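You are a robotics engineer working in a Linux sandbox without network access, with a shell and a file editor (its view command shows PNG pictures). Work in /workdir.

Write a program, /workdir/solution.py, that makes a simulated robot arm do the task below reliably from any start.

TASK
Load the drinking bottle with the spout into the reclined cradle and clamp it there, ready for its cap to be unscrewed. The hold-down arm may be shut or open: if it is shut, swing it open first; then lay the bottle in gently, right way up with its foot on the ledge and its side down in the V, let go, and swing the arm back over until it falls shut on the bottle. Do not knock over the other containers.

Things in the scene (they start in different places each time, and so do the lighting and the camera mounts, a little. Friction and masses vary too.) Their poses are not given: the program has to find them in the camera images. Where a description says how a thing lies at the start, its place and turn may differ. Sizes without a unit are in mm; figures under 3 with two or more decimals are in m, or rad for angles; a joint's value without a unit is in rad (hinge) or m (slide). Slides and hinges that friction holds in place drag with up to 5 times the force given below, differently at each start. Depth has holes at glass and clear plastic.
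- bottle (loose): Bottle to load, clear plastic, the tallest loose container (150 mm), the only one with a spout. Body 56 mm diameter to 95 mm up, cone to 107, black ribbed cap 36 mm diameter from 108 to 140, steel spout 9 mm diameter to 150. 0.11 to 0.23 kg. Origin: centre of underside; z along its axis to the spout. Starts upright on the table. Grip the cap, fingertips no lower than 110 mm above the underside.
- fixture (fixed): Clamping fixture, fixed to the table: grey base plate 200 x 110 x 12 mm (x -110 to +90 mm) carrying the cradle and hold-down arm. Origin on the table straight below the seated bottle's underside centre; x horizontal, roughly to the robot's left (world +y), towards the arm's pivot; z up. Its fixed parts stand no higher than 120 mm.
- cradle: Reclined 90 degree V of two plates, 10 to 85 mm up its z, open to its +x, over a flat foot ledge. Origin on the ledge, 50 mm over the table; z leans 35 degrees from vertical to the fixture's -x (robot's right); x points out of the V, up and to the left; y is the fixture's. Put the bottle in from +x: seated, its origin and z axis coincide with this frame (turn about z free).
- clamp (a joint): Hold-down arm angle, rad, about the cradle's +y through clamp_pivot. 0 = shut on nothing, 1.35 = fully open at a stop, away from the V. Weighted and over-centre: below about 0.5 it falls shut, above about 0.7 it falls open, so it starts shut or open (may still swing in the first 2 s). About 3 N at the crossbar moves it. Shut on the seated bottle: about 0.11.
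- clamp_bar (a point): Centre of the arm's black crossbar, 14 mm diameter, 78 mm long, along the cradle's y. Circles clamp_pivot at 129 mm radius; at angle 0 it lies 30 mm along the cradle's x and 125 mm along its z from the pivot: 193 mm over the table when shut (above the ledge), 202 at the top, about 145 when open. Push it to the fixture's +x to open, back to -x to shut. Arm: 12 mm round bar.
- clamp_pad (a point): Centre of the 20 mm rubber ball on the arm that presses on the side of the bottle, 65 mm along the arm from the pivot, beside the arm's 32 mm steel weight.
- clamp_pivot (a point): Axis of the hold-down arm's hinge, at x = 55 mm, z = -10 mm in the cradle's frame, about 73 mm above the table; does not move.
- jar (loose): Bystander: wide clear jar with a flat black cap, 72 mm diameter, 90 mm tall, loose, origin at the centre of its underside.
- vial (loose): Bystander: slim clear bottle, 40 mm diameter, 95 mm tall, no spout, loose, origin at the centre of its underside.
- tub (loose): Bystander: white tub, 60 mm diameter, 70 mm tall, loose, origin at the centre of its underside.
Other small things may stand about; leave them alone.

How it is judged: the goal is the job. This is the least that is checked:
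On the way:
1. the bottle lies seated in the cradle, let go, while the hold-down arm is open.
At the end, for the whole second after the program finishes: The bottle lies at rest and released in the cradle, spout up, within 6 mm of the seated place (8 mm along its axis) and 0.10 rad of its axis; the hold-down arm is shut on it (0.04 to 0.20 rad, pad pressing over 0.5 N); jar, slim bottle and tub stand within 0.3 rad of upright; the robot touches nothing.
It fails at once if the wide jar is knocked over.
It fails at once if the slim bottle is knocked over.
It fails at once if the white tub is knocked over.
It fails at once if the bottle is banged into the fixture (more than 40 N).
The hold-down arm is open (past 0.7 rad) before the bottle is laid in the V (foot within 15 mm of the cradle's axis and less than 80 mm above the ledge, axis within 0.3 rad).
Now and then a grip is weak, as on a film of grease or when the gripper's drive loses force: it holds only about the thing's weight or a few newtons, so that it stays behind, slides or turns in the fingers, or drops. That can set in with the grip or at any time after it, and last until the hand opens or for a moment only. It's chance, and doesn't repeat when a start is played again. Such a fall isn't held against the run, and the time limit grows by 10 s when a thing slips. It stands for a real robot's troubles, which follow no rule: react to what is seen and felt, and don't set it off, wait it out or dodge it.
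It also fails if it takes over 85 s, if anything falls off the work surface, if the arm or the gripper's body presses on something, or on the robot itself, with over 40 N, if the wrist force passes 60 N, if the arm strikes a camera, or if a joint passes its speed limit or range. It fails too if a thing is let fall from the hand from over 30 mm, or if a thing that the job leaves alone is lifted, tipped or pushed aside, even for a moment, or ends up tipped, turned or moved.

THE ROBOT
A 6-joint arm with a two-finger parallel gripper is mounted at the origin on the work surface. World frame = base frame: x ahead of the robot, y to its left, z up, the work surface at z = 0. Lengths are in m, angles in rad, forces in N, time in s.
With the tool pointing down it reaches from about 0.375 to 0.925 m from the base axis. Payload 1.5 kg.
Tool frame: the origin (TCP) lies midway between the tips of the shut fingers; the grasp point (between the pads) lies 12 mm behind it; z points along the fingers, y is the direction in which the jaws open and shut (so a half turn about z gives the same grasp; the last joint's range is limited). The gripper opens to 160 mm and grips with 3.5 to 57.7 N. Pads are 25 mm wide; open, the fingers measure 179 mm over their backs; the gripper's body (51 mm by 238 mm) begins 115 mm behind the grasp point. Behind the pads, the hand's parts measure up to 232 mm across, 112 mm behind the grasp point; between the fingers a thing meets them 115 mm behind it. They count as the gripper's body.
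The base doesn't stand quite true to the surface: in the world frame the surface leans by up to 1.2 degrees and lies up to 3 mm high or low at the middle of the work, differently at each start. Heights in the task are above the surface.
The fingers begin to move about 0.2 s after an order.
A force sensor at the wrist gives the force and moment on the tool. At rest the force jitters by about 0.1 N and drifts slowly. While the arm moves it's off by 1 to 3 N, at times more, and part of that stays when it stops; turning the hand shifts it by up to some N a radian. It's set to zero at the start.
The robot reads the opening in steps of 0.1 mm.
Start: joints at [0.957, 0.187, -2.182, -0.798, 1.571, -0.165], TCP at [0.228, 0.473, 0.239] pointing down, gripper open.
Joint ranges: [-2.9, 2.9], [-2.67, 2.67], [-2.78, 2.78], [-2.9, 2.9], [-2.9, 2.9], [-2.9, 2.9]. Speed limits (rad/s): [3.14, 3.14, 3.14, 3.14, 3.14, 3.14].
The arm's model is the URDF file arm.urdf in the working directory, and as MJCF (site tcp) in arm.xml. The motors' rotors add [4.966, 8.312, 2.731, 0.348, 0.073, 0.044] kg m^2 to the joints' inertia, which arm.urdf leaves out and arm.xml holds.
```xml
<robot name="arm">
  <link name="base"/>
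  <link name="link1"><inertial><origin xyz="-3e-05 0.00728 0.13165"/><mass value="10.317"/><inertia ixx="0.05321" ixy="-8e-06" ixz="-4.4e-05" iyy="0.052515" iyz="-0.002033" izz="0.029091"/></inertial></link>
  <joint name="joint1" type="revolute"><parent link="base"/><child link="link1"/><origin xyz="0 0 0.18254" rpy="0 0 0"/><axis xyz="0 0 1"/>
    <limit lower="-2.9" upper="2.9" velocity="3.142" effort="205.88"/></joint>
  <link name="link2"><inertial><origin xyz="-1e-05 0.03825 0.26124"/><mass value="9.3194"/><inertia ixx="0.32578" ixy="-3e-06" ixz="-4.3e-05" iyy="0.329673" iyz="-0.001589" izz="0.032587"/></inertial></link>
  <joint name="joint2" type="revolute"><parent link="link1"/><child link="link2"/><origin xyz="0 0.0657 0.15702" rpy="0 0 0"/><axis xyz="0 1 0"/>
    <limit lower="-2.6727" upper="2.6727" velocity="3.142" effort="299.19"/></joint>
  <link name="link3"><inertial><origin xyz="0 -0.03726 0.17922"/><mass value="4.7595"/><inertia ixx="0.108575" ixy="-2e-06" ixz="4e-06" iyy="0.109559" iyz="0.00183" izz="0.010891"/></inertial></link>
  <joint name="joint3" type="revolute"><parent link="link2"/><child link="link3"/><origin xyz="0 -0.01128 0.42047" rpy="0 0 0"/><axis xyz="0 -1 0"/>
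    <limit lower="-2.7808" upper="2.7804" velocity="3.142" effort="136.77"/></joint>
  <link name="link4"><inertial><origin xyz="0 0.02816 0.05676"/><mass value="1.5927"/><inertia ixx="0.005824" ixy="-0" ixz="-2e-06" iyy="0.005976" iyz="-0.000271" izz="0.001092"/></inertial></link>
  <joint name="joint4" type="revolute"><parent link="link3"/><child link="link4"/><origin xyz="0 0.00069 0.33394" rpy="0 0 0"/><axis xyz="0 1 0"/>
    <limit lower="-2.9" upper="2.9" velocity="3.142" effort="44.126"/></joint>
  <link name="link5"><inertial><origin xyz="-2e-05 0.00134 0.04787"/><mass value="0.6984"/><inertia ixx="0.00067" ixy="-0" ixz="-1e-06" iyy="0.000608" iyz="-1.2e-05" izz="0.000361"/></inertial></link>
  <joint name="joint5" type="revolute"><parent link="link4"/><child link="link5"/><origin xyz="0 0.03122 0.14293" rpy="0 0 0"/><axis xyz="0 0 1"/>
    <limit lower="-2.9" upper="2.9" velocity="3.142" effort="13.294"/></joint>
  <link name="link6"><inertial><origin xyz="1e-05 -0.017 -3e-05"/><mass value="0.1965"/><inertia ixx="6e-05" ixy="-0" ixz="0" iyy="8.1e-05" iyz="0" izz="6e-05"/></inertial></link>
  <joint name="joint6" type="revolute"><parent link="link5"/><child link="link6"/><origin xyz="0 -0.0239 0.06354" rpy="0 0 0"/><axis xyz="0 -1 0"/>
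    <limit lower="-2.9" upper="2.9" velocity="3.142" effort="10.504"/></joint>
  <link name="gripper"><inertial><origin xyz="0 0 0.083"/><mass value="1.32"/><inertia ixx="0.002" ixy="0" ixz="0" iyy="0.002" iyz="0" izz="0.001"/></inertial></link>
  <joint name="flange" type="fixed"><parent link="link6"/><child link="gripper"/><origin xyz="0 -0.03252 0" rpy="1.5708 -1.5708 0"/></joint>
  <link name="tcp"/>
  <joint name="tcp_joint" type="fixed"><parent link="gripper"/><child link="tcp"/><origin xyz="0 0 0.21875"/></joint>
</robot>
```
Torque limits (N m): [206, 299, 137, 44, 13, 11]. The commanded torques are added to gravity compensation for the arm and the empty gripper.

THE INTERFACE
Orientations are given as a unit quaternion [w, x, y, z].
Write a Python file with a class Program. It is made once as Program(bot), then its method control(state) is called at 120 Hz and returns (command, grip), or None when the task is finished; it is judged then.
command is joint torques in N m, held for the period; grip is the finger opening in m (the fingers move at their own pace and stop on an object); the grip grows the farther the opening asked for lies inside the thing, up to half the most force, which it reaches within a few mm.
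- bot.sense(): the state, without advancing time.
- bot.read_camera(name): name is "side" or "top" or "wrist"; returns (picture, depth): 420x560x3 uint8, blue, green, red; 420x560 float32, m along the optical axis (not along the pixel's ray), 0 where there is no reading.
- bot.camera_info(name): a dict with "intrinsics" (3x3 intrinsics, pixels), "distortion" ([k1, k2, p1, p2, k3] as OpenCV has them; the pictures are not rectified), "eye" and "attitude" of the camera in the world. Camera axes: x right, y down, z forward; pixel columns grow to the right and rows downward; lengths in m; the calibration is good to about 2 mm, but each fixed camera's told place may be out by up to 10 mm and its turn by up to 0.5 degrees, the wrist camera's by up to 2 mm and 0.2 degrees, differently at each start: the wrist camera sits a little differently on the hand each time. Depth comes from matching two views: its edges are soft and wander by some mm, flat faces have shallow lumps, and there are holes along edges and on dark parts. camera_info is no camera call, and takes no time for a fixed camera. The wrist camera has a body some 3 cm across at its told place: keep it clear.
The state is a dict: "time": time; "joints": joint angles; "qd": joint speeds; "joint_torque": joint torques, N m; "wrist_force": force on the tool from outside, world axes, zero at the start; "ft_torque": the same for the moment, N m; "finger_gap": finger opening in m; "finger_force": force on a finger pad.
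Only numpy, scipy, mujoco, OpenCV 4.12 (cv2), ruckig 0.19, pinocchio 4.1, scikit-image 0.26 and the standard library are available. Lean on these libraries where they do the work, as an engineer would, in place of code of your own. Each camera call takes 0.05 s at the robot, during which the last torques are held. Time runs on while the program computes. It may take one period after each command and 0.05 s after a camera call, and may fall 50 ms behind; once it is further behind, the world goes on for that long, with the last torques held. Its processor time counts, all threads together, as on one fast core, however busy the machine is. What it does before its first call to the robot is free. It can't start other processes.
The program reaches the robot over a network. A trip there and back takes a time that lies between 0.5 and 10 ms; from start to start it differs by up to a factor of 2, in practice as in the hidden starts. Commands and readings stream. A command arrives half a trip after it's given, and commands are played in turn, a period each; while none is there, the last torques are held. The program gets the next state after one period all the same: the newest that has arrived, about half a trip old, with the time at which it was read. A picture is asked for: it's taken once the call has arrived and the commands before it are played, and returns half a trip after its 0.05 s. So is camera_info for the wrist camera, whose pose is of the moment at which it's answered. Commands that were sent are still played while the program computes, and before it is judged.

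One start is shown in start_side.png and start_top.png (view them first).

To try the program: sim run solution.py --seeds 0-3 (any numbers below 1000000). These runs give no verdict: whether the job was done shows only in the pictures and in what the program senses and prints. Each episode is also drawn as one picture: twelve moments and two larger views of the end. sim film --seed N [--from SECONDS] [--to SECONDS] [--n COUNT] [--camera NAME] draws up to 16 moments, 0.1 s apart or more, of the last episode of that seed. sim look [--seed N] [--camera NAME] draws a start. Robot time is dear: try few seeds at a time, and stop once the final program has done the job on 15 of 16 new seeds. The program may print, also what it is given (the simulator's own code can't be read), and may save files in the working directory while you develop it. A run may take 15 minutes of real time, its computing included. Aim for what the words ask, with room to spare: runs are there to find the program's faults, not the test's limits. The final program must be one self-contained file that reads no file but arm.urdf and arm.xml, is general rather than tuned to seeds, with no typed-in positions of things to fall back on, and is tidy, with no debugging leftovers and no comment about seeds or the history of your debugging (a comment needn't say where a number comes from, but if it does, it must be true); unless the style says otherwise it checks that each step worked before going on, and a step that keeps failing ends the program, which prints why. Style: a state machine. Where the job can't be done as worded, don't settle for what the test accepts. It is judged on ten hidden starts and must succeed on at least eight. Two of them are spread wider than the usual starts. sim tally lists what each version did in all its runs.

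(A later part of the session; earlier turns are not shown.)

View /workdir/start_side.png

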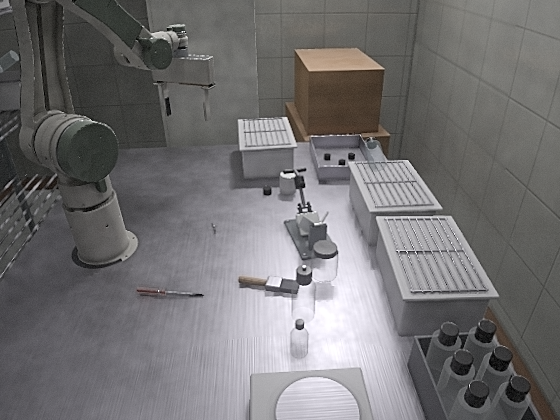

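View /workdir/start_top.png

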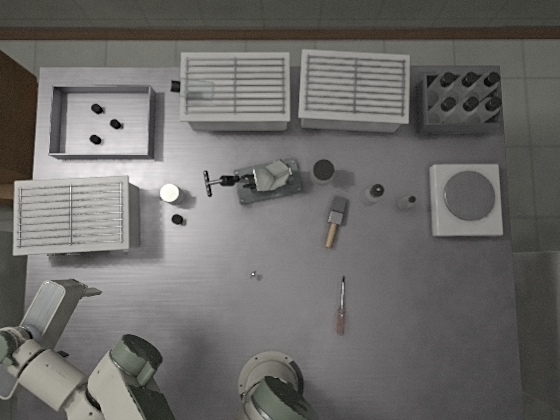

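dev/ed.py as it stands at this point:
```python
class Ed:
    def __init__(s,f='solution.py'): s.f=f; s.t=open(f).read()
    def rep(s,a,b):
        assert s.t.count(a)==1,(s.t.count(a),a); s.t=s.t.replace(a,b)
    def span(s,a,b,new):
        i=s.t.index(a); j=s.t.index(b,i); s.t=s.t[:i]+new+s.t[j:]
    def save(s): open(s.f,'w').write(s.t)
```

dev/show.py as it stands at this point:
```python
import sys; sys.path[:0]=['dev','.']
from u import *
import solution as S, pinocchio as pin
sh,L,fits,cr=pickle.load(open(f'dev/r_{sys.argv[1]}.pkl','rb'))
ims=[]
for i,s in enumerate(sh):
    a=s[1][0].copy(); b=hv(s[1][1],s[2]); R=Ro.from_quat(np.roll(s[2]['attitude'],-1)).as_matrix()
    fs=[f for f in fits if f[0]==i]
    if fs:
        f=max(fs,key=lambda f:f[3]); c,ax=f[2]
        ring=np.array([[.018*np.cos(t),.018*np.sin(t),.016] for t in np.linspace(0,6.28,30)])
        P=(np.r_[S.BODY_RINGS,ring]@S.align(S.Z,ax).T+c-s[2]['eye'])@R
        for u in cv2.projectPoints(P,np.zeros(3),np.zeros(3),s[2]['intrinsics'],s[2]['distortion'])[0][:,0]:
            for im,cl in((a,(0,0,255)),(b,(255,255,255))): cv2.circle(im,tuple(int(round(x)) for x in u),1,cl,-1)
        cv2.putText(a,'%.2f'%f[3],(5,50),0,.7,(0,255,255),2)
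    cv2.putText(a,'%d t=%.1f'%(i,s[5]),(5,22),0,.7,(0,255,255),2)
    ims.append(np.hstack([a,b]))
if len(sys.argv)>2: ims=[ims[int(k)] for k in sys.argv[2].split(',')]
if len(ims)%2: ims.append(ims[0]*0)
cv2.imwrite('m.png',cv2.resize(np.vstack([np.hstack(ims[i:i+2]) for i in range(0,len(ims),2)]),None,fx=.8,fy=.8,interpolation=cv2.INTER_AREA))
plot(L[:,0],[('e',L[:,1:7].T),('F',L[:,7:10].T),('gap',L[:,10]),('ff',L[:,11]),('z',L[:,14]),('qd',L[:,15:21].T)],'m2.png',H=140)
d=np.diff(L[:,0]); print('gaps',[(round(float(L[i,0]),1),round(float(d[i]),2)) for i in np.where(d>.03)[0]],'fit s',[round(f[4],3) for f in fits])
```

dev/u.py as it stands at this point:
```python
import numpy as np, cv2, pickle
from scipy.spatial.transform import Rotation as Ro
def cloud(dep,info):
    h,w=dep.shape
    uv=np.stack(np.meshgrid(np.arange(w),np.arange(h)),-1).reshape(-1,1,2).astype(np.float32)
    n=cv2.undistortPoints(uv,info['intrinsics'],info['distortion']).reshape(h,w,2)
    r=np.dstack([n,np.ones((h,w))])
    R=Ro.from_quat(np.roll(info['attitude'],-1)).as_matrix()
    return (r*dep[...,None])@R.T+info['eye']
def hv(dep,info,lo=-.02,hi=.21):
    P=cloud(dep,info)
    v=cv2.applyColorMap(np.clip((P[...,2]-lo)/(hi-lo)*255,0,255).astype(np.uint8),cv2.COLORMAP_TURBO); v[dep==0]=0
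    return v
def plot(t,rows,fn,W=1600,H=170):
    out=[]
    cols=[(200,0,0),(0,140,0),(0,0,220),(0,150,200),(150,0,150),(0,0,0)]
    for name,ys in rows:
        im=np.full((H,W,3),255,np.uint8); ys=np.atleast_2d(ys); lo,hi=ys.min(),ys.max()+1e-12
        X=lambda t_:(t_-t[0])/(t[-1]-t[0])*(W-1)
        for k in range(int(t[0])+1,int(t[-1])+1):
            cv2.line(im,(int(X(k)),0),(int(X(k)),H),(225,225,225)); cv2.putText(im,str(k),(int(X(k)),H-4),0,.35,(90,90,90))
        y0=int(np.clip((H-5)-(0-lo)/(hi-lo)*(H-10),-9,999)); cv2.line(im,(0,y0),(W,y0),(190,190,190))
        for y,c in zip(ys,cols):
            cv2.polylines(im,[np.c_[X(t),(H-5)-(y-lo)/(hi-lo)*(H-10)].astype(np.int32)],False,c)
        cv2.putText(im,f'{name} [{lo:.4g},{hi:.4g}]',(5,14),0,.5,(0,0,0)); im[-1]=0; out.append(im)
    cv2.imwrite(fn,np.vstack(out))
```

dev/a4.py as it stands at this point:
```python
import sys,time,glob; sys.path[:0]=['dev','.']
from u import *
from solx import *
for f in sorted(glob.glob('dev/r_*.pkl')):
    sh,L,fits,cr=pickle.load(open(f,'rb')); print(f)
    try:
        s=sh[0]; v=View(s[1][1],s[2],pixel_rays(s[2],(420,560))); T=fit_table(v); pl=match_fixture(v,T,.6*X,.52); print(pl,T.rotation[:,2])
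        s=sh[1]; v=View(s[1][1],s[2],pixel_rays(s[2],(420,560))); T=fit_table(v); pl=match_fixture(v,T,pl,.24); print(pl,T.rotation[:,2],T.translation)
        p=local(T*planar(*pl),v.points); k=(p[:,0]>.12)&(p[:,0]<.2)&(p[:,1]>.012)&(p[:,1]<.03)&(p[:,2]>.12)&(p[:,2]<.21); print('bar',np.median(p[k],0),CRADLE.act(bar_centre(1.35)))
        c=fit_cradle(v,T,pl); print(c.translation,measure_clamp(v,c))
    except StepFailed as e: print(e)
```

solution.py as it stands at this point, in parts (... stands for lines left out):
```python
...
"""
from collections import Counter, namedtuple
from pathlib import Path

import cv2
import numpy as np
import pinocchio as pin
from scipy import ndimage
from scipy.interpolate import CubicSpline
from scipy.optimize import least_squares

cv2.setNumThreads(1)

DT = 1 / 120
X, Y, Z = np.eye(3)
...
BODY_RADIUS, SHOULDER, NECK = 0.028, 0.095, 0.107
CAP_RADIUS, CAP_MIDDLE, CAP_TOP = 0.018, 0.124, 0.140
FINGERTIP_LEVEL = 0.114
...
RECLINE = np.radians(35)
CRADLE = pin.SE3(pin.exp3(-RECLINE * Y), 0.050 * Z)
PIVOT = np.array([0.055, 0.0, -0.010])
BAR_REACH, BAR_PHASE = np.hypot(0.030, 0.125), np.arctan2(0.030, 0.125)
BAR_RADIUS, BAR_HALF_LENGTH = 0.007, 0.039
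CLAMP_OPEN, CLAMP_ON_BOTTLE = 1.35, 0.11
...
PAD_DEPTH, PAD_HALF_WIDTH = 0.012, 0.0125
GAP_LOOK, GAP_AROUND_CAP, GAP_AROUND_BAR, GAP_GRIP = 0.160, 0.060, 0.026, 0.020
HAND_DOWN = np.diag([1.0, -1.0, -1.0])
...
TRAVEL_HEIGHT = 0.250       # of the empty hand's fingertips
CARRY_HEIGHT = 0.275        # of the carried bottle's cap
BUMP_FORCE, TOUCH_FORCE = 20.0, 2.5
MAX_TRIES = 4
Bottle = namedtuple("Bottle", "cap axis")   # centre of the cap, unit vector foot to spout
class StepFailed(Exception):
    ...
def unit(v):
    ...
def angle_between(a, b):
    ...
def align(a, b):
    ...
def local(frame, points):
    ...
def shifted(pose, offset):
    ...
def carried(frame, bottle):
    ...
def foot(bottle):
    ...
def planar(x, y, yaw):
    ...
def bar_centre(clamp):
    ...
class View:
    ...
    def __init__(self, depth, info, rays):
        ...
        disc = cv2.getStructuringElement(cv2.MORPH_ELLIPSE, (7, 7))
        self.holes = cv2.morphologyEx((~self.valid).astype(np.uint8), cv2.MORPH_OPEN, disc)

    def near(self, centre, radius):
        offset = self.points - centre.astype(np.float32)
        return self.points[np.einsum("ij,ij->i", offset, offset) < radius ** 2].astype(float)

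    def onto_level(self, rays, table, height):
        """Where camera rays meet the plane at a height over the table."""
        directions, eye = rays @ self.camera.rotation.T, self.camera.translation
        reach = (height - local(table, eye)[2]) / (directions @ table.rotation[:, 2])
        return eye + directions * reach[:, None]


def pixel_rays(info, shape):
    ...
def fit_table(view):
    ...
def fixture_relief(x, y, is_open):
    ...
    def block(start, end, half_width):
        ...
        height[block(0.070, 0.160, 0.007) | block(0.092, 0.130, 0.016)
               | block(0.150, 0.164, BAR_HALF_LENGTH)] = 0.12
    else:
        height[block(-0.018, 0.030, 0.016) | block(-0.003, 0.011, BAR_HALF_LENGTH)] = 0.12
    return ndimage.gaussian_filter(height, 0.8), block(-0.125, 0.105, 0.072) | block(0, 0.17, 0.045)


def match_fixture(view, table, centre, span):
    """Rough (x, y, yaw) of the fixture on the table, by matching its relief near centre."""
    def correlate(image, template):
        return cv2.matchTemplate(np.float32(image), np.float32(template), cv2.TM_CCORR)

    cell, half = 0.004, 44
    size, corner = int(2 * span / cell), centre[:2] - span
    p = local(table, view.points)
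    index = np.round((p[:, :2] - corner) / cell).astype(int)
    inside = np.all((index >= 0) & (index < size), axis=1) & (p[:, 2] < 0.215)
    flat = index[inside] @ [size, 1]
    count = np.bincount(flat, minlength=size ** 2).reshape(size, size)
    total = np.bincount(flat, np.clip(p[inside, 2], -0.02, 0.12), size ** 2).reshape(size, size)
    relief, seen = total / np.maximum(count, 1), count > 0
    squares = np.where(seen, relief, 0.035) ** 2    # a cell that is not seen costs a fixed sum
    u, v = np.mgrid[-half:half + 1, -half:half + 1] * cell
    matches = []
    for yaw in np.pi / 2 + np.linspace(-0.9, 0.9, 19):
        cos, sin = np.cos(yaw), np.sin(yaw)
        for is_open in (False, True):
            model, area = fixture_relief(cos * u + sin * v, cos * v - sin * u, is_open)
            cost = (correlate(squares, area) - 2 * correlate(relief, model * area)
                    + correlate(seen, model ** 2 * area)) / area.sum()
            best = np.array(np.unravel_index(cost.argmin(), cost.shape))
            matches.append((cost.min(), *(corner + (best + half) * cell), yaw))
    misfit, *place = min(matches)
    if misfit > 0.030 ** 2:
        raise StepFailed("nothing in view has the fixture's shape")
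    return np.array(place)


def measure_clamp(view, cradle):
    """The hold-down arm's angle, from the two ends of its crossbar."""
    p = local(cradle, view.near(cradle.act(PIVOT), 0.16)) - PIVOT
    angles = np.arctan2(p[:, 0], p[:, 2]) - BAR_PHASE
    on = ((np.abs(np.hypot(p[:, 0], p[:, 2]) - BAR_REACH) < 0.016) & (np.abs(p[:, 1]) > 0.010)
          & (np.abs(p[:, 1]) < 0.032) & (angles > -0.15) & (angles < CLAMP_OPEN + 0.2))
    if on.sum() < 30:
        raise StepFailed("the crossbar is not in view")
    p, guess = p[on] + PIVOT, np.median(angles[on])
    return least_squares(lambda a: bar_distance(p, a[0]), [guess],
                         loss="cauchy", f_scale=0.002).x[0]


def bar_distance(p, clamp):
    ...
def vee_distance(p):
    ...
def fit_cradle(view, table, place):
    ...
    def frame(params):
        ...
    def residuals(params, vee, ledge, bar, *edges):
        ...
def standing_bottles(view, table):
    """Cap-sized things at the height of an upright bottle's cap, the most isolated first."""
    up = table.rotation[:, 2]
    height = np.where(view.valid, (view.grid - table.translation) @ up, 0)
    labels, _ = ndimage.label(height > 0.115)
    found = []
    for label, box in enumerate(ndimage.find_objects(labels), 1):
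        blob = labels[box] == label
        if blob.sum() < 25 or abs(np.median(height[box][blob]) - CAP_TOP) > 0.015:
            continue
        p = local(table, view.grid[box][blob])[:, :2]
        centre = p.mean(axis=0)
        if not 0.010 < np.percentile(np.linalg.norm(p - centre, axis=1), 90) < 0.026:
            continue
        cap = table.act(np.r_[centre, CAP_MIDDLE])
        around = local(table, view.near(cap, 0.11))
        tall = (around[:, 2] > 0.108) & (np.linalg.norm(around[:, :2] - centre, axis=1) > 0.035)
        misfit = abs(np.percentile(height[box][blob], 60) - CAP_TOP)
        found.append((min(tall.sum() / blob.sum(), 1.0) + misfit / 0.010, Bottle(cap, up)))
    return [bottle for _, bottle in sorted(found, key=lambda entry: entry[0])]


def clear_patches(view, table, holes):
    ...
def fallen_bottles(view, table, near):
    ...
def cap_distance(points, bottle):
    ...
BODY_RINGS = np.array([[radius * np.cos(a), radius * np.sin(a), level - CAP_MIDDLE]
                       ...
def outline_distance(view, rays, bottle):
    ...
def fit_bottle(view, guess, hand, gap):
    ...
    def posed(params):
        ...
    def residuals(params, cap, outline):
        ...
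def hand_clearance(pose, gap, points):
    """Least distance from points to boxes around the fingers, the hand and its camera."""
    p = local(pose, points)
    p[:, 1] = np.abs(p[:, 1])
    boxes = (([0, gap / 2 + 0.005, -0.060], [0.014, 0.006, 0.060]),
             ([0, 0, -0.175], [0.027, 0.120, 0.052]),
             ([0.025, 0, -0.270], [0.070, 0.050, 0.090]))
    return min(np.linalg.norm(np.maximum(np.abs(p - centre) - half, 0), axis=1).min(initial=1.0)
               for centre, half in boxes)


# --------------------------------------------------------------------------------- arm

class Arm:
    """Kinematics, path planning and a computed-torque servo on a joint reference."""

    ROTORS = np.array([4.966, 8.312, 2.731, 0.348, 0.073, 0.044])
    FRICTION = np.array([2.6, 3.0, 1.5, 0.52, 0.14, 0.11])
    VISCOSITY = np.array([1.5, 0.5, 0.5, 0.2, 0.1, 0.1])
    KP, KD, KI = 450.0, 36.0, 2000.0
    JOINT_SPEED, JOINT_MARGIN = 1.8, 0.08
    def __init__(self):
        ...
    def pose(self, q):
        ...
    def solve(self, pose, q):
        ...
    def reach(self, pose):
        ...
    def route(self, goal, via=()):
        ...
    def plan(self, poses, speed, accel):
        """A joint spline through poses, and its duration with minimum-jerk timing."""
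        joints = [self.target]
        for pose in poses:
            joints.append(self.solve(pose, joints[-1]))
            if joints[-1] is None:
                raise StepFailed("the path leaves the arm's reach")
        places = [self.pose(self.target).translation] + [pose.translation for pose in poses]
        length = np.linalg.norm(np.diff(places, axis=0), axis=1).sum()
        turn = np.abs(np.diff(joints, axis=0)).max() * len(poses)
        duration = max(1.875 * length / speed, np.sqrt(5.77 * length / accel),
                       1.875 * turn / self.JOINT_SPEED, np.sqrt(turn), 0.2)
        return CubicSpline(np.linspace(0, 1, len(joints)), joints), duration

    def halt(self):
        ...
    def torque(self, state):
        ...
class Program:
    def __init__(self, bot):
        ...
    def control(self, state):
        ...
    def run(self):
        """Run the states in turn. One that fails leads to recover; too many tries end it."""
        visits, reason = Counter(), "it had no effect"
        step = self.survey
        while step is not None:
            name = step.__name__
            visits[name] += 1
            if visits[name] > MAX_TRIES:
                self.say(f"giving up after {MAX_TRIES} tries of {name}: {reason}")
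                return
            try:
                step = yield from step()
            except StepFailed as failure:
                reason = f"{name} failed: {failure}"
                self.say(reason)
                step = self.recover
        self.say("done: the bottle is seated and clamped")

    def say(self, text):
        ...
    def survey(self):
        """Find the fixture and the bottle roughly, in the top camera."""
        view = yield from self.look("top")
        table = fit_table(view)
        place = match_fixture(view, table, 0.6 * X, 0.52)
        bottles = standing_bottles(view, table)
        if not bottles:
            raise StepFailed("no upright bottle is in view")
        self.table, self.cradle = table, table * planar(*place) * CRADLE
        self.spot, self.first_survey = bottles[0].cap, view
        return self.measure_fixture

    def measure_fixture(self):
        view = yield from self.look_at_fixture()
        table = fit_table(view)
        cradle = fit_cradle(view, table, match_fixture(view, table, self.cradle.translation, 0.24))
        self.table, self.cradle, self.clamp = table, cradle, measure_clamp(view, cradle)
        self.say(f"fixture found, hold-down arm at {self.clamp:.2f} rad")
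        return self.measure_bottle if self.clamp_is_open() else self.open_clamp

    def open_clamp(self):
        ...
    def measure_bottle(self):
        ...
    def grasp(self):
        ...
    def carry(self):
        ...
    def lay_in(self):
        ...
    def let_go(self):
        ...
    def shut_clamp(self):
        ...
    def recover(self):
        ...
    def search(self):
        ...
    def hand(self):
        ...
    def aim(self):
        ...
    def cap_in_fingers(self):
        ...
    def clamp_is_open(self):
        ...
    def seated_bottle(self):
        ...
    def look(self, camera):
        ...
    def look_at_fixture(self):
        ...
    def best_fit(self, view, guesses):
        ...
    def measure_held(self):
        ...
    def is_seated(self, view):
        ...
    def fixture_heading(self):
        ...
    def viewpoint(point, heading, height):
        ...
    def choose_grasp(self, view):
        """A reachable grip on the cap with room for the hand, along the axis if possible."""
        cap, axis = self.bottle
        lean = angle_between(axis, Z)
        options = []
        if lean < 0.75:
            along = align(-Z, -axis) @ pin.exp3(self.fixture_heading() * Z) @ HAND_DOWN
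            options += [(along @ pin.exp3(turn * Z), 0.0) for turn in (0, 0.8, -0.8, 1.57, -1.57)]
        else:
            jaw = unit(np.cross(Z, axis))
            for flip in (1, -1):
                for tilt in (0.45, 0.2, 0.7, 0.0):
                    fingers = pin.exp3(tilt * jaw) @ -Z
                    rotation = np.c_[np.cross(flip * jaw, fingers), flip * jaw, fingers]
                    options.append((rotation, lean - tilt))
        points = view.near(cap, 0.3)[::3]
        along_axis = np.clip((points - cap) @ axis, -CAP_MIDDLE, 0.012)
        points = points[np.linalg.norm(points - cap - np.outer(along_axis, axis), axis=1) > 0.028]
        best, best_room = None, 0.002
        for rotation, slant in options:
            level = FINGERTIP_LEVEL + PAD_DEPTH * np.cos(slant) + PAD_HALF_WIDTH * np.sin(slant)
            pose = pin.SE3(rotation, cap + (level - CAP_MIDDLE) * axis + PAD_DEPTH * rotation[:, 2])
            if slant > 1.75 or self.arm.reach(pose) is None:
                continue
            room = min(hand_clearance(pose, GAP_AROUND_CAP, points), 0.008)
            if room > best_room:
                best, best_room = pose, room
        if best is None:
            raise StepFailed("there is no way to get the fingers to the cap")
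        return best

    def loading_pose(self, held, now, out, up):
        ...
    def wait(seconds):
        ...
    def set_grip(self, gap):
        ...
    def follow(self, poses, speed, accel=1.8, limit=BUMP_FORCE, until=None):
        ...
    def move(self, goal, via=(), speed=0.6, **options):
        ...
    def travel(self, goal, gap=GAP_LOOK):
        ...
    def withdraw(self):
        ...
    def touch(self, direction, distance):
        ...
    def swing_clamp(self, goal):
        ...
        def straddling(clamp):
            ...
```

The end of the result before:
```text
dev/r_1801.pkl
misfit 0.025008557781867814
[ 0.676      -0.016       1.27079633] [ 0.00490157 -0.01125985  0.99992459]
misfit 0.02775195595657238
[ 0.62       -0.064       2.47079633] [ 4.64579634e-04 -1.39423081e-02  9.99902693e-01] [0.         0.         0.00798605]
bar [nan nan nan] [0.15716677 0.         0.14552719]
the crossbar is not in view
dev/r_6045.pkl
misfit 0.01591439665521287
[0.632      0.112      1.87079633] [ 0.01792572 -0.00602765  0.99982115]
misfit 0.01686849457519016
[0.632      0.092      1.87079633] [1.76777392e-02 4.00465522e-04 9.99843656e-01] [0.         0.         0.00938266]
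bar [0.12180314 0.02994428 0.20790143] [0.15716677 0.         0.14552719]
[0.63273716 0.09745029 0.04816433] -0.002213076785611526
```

```bash
cd /workdir; PYTHONPATH=dev python3 - <<'E'
from ed import Ed
e=Ed()
e.span('def match_fixture','def measure_clamp','''def match_fixture(view, table, centre, size):
    """Rough (x, y, yaw) of the fixture: where its relief agrees with most cells of a grid."""
    cell, half = 0.004, 44
    levels = np.array([0, 0.012, 0.03, 0.05, 0.07, 0.095, 0.12])[:, None, None]
    corner = centre[:2] - cell * size / 2
    p = local(table, view.points)
    index = np.round((p[:, :2] - corner) / cell).astype(int)
    inside = np.all((index >= 0) & (index < size), axis=1) & (p[:, 2] < 0.215)
    flat = index[inside] @ [size, 1]
    count = np.bincount(flat, minlength=size ** 2).reshape(size, size)
    total = np.bincount(flat, np.clip(p[inside, 2], -0.02, 0.12), size ** 2).reshape(size, size)
    gaps = np.abs(total / np.maximum(count, 1) - levels)
    layers = fft.rfft2(np.float32((gaps == gaps.min(axis=0)) & (count > 0)))
    u, v = np.mgrid[-half:half + 1, -half:half + 1] * cell
    matches = []
    for yaw in np.pi / 2 + np.linspace(-0.9, 0.9, 19):
        cos, sin = np.cos(yaw), np.sin(yaw)
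        for is_open in (False, True):
            model, area = fixture_relief(cos * u + sin * v, cos * v - sin * u, is_open)
            weight = area * np.where(model > 0.04, 3.0, 1.0)
            votes = weight * np.exp(-((levels - model) / (0.008 + 0.2 * model)) ** 2) / weight.sum()
            spectrum = (layers * fft.rfft2(np.float32(votes), (size, size)).conj()).sum(axis=0)
            score = fft.irfft2(spectrum)[:size - 2 * half, :size - 2 * half]
            best = np.array(np.unravel_index(score.argmax(), score.shape))
            matches.append((score.max(), *(corner + (best + half) * cell), yaw))
    agreement, *place = max(matches)
    if agreement < 0.35:
        raise StepFailed("nothing in view has the fixture's shape")
    return np.array(place)


''')
e.rep('import ndimage','import fft, ndimage')
e.rep('0.6 * X, 0.52)','0.6 * X, 256)'); e.rep('translation, 0.24))','translation, 128))')
e.rep('''    def onto_level(''','''    def surfaces(self):
        """The points without those that float between the two sides of an edge."""
        window = np.ones((3, 3), np.uint8)
        spread = cv2.morphologyEx(self.depth, cv2.MORPH_GRADIENT, window)
        return self.grid[self.valid & (spread < 0.010)].astype(float)

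    def onto_level(''')
e.rep('''        points = view.near(cap, 0.3)[::3]
''','''        points = view.surfaces()[::5]
        points = points[(local(self.hand(), points)[:, 2] > 0.01)
                        & (np.linalg.norm(points - cap, axis=1) < 0.3)]
''')
e.span('        tall = (around','    return [bottle for','''        radius = np.linalg.norm(around[:, :2] - centre, axis=1)
        ring = around[(radius > 0.035) & (radius < 0.09), 2]
        crowding = (np.sum(ring > 0.025) + 1) / (len(ring) + 1)
        siblings = sum(0.03 < np.linalg.norm(other - centre) < 0.09 for other in centres)
        found.append((crowding + siblings / 2, Bottle(cap, up)))
''')
e.span('        if not 0.010 < np.perc','        radius = np','''        if 0.010 < np.percentile(np.linalg.norm(p - centre, axis=1), 90) < 0.026:
            centres.append(centre)
    found = []
    for centre in centres:
        cap = table.act(np.r_[centre, CAP_MIDDLE])
        around = local(table, view.near(cap, 0.17))
''')
e.rep('''    found = []
    for label, box''','''    centres = []
    for label, box''')
e.rep('''    return [bottle for _, bottle in sorted(found, key=lambda entry: entry[0])]''','''    return [bottle for doubt, bottle in sorted(found, key=lambda entry: entry[0]) if doubt < 1]''')
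e.rep('''"""Cap-sized things at the height of an upright bottle's cap, the most isolated first."""''','''"""Upright bottles by the size and height of their caps, the most free-standing first.

    Bottles packed in a crate are left out.
    """''')
e.rep('''                       1.875 * turn / self.JOINT_SPEED, np.sqrt(turn), 0.2)''','''                       np.cbrt(60 * length / self.JERK), 1.875 * turn / self.JOINT_SPEED,
                       np.cbrt(60 * turn / self.JOINT_JERK), 0.1)''')
e.rep('JOINT_SPEED, JOINT_MARGIN = 1.8, 0.08','JERK, JOINT_JERK, JOINT_SPEED, JOINT_MARGIN = 9.0, 30.0, 1.8, 0.08')
e.rep('''giving up after {MAX_TRIES} tries of {name}: {reason}''','''giving up after {MAX_TRIES} tries of {name}; last, {reason}''')
e.save()
E
sed 's/^    if agreement < 0.35/    print("agree",agreement,[round(float(m[0]),2) for m in sorted(matches)[::-1] if np.hypot(m[1]-place[0],m[2]-place[1])>.08][:1])\n&/; s/^    return \[bottle for doubt/    print("doubt",np.sort([f[0] for f in found]).round(2))\n&/' solution.py > dev/solx.py
sed -i 's/.6\*X,.52); print(pl,T.rotation\[:,2\])/.6*X,256); print(pl); standing_bottles(v,T)/; s/pl,.24)/pl,128)/; /print(.bar/d; s/,T.rotation\[:,2\],T.translation//' dev/a4.py; python3 dev/a4.py
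cat solution.py dev/tail.py > dev/run.py; sim run dev/run.py --seeds 0-1
```

```text
dev/r_1801.pkl
agree 0.5472084 [0.4]
[ 0.672      -0.02        1.27079633]
doubt [0.05 1.63 1.96 1.98 2.02 2.03 2.11 2.98]
agree 0.59038746 []
[ 0.664      -0.024       1.27079633]
[ 0.6673252  -0.02196905  0.05737453] 0.7407459138514987
dev/r_6045.pkl
agree 0.65675354 [0.41]
[0.632      0.112      1.87079633]
doubt [0.   1.5  1.52 1.68 1.98 2.1  2.47]
agree 0.74315464 []
[0.632      0.096      1.87079633]
[0.63273676 0.09744969 0.04816434] -0.002210416817140445
seed 0: ran (76.33 s, 0.43 s of it while the program computed)
  peaks (forces smoothed over 0.04 s; joint_speed as a share of its limit): {'wrist_N': 11.12, 'joint_speed': 0.38}
  printed:
    [  2.5 s] fixture found, hold-down arm at 0.74 rad
    [ 14.5 s]   held [ -0.    0.1 -10. ] [ 0. -0. -1.] -> [ 0.9  0.3 -9.2] [ 0.008 -0.003 -1.   ] gap 0.035489999999999994 f 28.9
    [ 17.1 s]   touch foot [-2.8  0.1  5.7] dF [2.7 1.4 1. ]
    [ 17.9 s]   touch foot [-2.8 -0.6 -1.1] dF [3.8 4.9 3.8]
    [ 21.1 s] bottle [-5.2  0.2 -1.3] mm and 0.031 rad from its seat
    [ 21.1 s] let_go failed: the bottle is not seated
    [ 21.8 s] bottle [-5.2  0.3 -1.4] mm and 0.037 rad from its seat
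    [ 31.3 s]   held [-0.1 -0.5 -9.8] [ 0.     0.002 -1.   ] -> [ -0.5   0.4 -10.2] [ 0.004  0.018 -1.   ] gap 0.035489999999999994 f 28.7
    [ 33.8 s]   touch foot [-3.2 -0.   5.7] dF [ 2.7  1.8 -0.1]
    [ 34.6 s]   touch foot [-3.1 -0.7 -1.2] dF [3.  3.5 4.7]
    [ 37.8 s] bottle [-5.3  0.2 -1.4] mm and 0.035 rad from its seat
    [ 37.8 s] let_go failed: the bottle is not seated
    [ 38.5 s] bottle [-5.6  0.3 -1.6] mm and 0.035 rad from its seat
    [ 48.1 s]   held [-0.1 -0.5 -9.8] [ 0.     0.002 -1.   ] -> [ -0.2   0.3 -10.2] [-0.007 -0.008 -1.   ] gap 0.035489999999999994 f 28.9
    [ 50.8 s]   touch foot [-3.4 -0.4  6. ] dF [2.5 0.6 0.2]
    [ 51.6 s]   touch foot [-3.7 -0.9 -1.1] dF [ 2.7 -0.4  3.1]
    [ 54.8 s] bottle [-5.8  0.2 -1.4] mm and 0.036 rad from its seat
    [ 54.8 s] let_go failed: the bottle is not seated
    [ 55.5 s] bottle [-5.4  0.3 -1.4] mm and 0.033 rad from its seat
    [ 65.0 s]   held [-0.1 -0.4 -9.8] [ 0.     0.002 -1.   ] -> [0.4 0.9 1.5] [ 0.012 -0.052 -0.999] gap 0.035359999999999996 f 28.8
    [ 67.6 s]   touch foot [-3.4 -0.5  6. ] dF [2.4 1.  0.6]
    [ 68.5 s]   touch foot [-3.4 -1.  -1.1] dF [3.2 2.3 4.4]
    [ 71.7 s] bottle [-5.8  0.3 -1.3] mm and 0.037 rad from its seat
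    [ 71.7 s] let_go failed: the bottle is not seated
    [ 72.3 s] bottle [-5.6  0.2 -1.4] mm and 0.035 rad from its seat
    [ 74.9 s] giving up after 4 tries of measure_bottle; last, let_go failed: the bottle is not seated
    tag 1801 scores [0.93, 0.87, 1.0, 1.0, 0.08, 1.0, 0.51, 0.12, 1.0, 0.89, 1.0, 1.0, 0.07, 1.0, 0.47, 0.11, 1.0, 0.92, 1.0, 1.0, 0.06, 1.0, 0.49, 0.0, 1.0, 0.83, 1.0, 1.0] cradle [ 0.668 -0.022  0.057] -0.34
seed 1: ran (30.29 s, 0.33 s of it while the program computed)
  peaks (forces smoothed over 0.04 s; joint_speed as a share of its limit): {'wrist_N': 11.35, 'joint_speed': 0.37}
  printed:
    [  2.2 s] fixture found, hold-down arm at -0.00 rad
    [ 16.5 s]   held [  0.  -0. -10.] [-0.  0. -1.] -> [  0.3  -1.6 -10.3] [ 0.008 -0.008 -1.   ] gap 0.035489999999999994 f 28.9
    [ 18.7 s]   touch foot [ 0.2 -0.   5.7] dF [2.8 2.2 1. ]
    [ 19.4 s]   touch foot [-0.1 -0.2  0.9] dF [3.5 3.6 4.7]
    [ 22.8 s] bottle [-3.3  0.6 -0. ] mm and 0.025 rad from its seat
    [ 28.9 s] hold-down arm at 0.111 rad
    [ 29.0 s] bottle [-1.6  0.7 -0.3] mm and 0.016 rad from its seat
    [ 29.0 s] done: the bottle is seated and clamped
    tag 6045 scores [1.0, 0.98, 1.0, 1.0] cradle [0.633 0.098 0.048] 0.31
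seed 0 drawn, picture: /workdir/pics/film_6_0.png
seed 1 drawn, picture: /workdir/pics/film_6_1.png
2 run
```

```bash
cd /workdir; python3 dev/show.py 1801 1,2,4,5; cp m.png m3.png; python3 dev/show.py 6045 5,6; python3 -c "
import cv2,numpy as np
cv2.imwrite('m.png',np.vstack([cv2.imread('m3.png'),cv2.imread('m.png')]))"
```

View /workdir/m.png

View /workdir/m2.png

View /workdir/pics/film_6_1.png

```text
gaps [(0.2, 0.25), (2.5, 0.21), (8.4, 0.07), (9.7, 0.07), (14.4, 0.07), (21.0, 0.07), (21.6, 0.08), (23.9, 0.07), (24.3, 0.07), (26.6, 0.07), (31.2, 0.07), (37.7, 0.07), (38.4, 0.08), (40.7, 0.07), (41.1, 0.07), (43.3, 0.12), (48.0, 0.07), (54.7, 0.08), (55.4, 0.07), (57.6, 0.08), (58.0, 0.07), (60.3, 0.08), (64.9, 0.08), (71.6, 0.07), (72.2, 0.07), (74.5, 0.07)] fit s [0.02, 0.02, 0.021, 0.02, 0.027, 0.021, 0.025, 0.026, 0.017, 0.019, 0.016, 0.016, 0.031, 0.019, 0.027, 0.024, 0.018, 0.02, 0.02, 0.016, 0.027, 0.021, 0.023, 0.002, 0.017, 0.028, 0.02, 0.02]
gaps [(0.2, 0.27), (2.2, 0.21), (9.3, 0.07), (10.9, 0.08), (16.4, 0.07), (22.6, 0.07), (28.9, 0.07)] fit s [0.02, 0.021, 0.018, 0.021]
```

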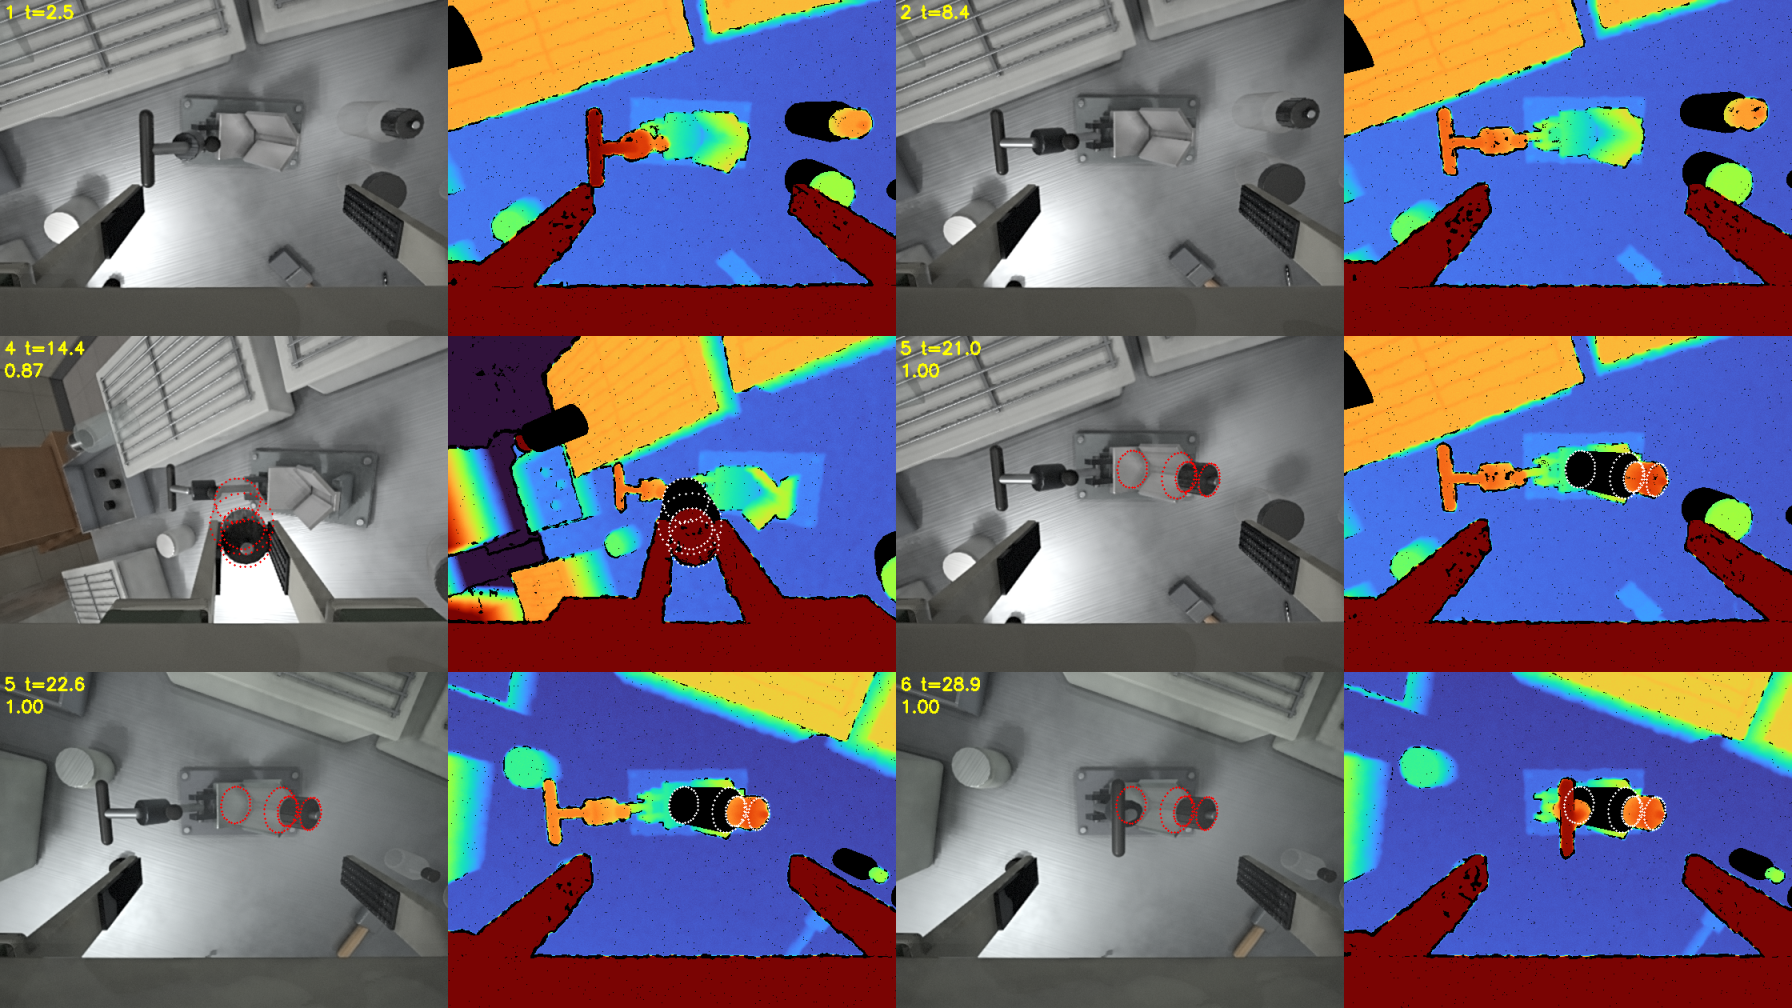

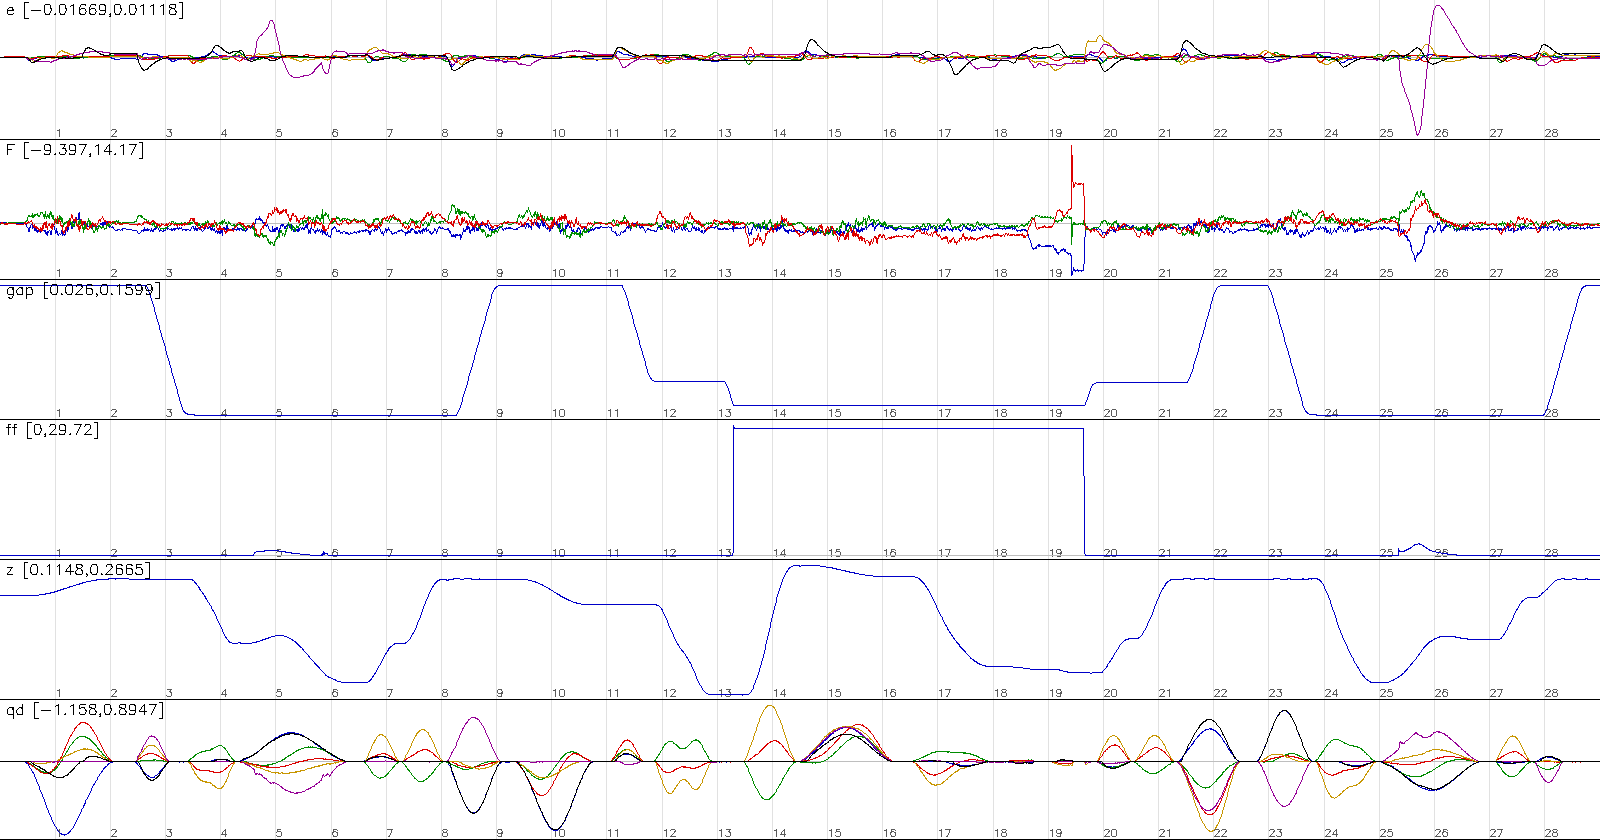

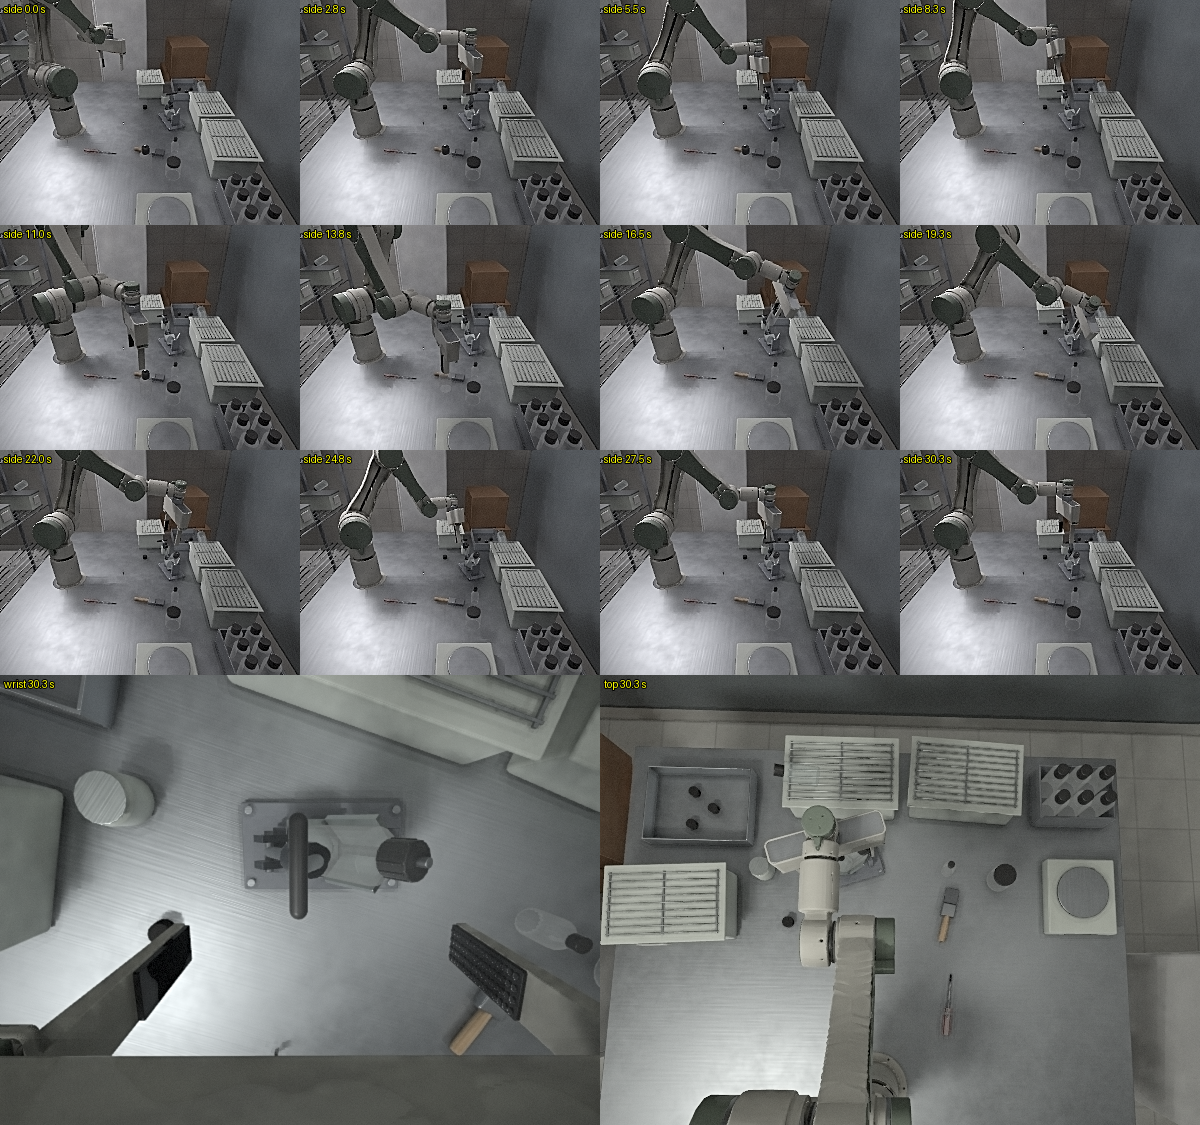

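```bash
cd /workdir; cat > dev/a5.py <<'E'
import sys,time,glob; sys.path[:0]=['dev','.']
from u import *
from solution import *
arm=Arm(); np.set_printoptions(suppress=True,precision=2,linewidth=150)
for f in ['dev/p1.pkl']+sorted(glob.glob('dev/r_*.pkl')):
    sh=pickle.load(open(f,'rb'))[0]; print(f); D=[]
    for s in [s for s in sh if s[0]=='wrist'][:8]:
        v=View(s[1][1],s[2],pixel_rays(s[2],(420,560))); T=fit_table(v); c=arm.pose(s[3]).inverse()*v.camera
        P=v.surfaces(); h=local(arm.pose(s[3]),P); k=(h[:,2]<-.1)&(abs(h[:,1])<.03); fz=h[(h[:,2]<.02)&(abs(h[:,1])>.07)&(h[:,2]>-.035)]
        P=P[abs(local(T,P)[:,2])<.004][::20]; d=local(v.camera,P)[:,2]; D.append((P,d,(P-v.camera.translation)/d[:,None]))
        print('  camz %.3f'%v.camera.translation[2],'table %.2f'%(-1000*local(T,np.array([.6,0,0]))[2]),1000*T.rotation[:2,2],'cam',1000*c.translation,1000*pin.log3(c.rotation), 'pads',[round(1000*np.median(fz[fz[:,1]*g>0,1]),1) for g in (1,-1)] if len(fz)>50 else '')
    P,d,r=[np.concatenate(x) for x in zip(*D)]
    for pw in ([0],[1],[2],[1,2]):
        A=np.c_[P[:,:2],np.ones(len(P)),np.array([r[:,2]*d**k for k in pw]).T]; x=np.linalg.lstsq(A,P[:,2],rcond=None)[0]
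        print(pw,1000*x,'table %.2f'%(1000*(x[0]*.6+x[2])),'rms %.3f'%(1000*np.std(A@x-P[:,2])))
E
python3 dev/a5.py
```

```text
dev/p1.pkl
  camz 0.449 table -1.21 [17.48  0.19] cam [  72.91  -13.57 -198.7 ] [-182.48 -182.44 1562.7 ] pads [np.float64(79.7), np.float64(-80.8)]
  camz 0.449 table -1.08 [17.68  1.78] cam [  72.92  -13.59 -198.73] [-182.45 -182.4  1562.67] pads [np.float64(79.4), np.float64(-80.8)]
  camz 0.425 table -1.57 [16.58  0.94] cam [  72.91  -13.59 -198.72] [-182.45 -182.41 1562.69] pads [np.float64(79.6), np.float64(-80.7)]
  camz 0.372 table -0.60 [16.81  0.86] cam [  72.91  -13.6  -198.74] [-182.43 -182.38 1562.67] pads [np.float64(79.5), np.float64(-80.7)]
  camz 0.376 table -1.99 [18.32  0.01] cam [  72.91  -13.59 -198.72] [-182.45 -182.41 1562.68] pads [np.float64(79.5), np.float64(-80.8)]
  camz 0.459 table -0.97 [17.62  0.3 ] cam [  72.91  -13.59 -198.72] [-182.45 -182.42 1562.69] pads [np.float64(79.4), np.float64(-80.7)]
  camz 0.389 table -1.04 [17.72  0.42] cam [  72.92  -13.59 -198.74] [-182.44 -182.36 1562.68] pads [np.float64(79.7), np.float64(-80.9)]
[0] [-17.57  -0.66   9.14  -0.23] table -1.40 rms 1.063
[1] [-17.51  -0.67   9.39   0.15] table -1.12 rms 1.064
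[2] [-17.59  -0.66   9.58   1.15] table -0.97 rms 1.063
[1, 2] [-17.6   -0.66   9.33  -0.85   1.66] table -1.23 rms 1.063
dev/r_1801.pkl
  camz 0.449 table 7.69 [  0.64 -13.86] cam [  72.91  -13.59 -198.63] [-182.59 -182.5  1562.68] pads [np.float64(80.5), np.float64(-78.5)]
  camz 0.449 table 7.77 [  0.22 -14.08] cam [  72.91  -13.58 -198.77] [-182.29 -182.5  1562.69] pads [np.float64(80.5), np.float64(-78.6)]
  camz 0.419 table 8.04 [  0.24 -13.79] cam [  72.92  -13.56 -198.7 ] [-182.68 -182.26 1562.72] pads [np.float64(80.5), np.float64(-78.5)]
  camz 0.431 table 7.20 [ -0.47 -13.38] cam [  72.95  -13.63 -198.73] [-182.41 -182.33 1562.58] pads 
  camz 0.449 table 7.75 [  0.45 -13.81] cam [  72.97  -13.51 -198.71] [-182.51 -182.26 1562.83] pads [np.float64(80.5), np.float64(-78.3)]
  camz 0.449 table 7.70 [  0.43 -13.95] cam [  72.9   -13.58 -198.7 ] [-182.5  -182.45 1562.69] pads [np.float64(80.6), np.float64(-78.5)]
  camz 0.419 table 7.55 [  0.33 -13.95] cam [  72.92  -13.6  -198.78] [-182.34 -182.36 1562.68] pads [np.float64(80.4), np.float64(-78.5)]
  camz 0.431 table 7.14 [ -0.52 -13.69] cam [  72.94  -13.5  -198.66] [-182.47 -182.5  1562.77] pads 
[0] [ 0.25 13.33  8.46  0.98] table 8.61 rms 0.981
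[1] [-0.24 13.61 10.2   5.56] table 10.06 rms 0.981
[2] [-0.22 13.61  7.78 -0.07] table 7.65 rms 0.984
[1, 2] [-0.07 13.48 10.26  6.82 -1.96] table 10.22 rms 0.981
dev/r_6045.pkl
  camz 0.449 table -1.25 [17.78  0.48] cam [  72.9   -13.59 -198.68] [-182.51 -182.5  1562.68] pads [np.float64(79.6), np.float64(-80.9)]
  camz 0.449 table -1.22 [17.85  0.24] cam [  72.91  -13.68 -198.71] [-182.33 -182.52 1562.55] pads [np.float64(79.3), np.float64(-80.8)]
  camz 0.419 table -1.18 [17.87  0.68] cam [  72.89  -13.56 -198.68] [-182.43 -182.51 1562.73] pads [np.float64(79.6), np.float64(-80.8)]
  camz 0.422 table -0.59 [16.64  0.17] cam [  72.91  -13.6  -198.73] [-182.48 -182.39 1562.66] pads 
  camz 0.449 table -1.21 [17.73  0.47] cam [  72.91  -13.64 -198.68] [-182.55 -182.44 1562.61] pads [np.float64(79.5), np.float64(-80.7)]
  camz 0.449 table -1.19 [17.47  0.49] cam [  72.92  -13.61 -198.77] [-182.39 -182.32 1562.66] pads [np.float64(79.6), np.float64(-80.9)]
[0] [-17.12  -0.33   9.77   0.59] table -0.50 rms 1.021
[1] [-16.47   0.22  18.99  23.16] table 9.11 rms 0.984
[2] [-17.59  -0.16  10.11   3.39] table -0.44 rms 1.019
[1, 2] [-16.17   0.16  19.37  25.83  -3.17] table 9.67 rms 0.982
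```

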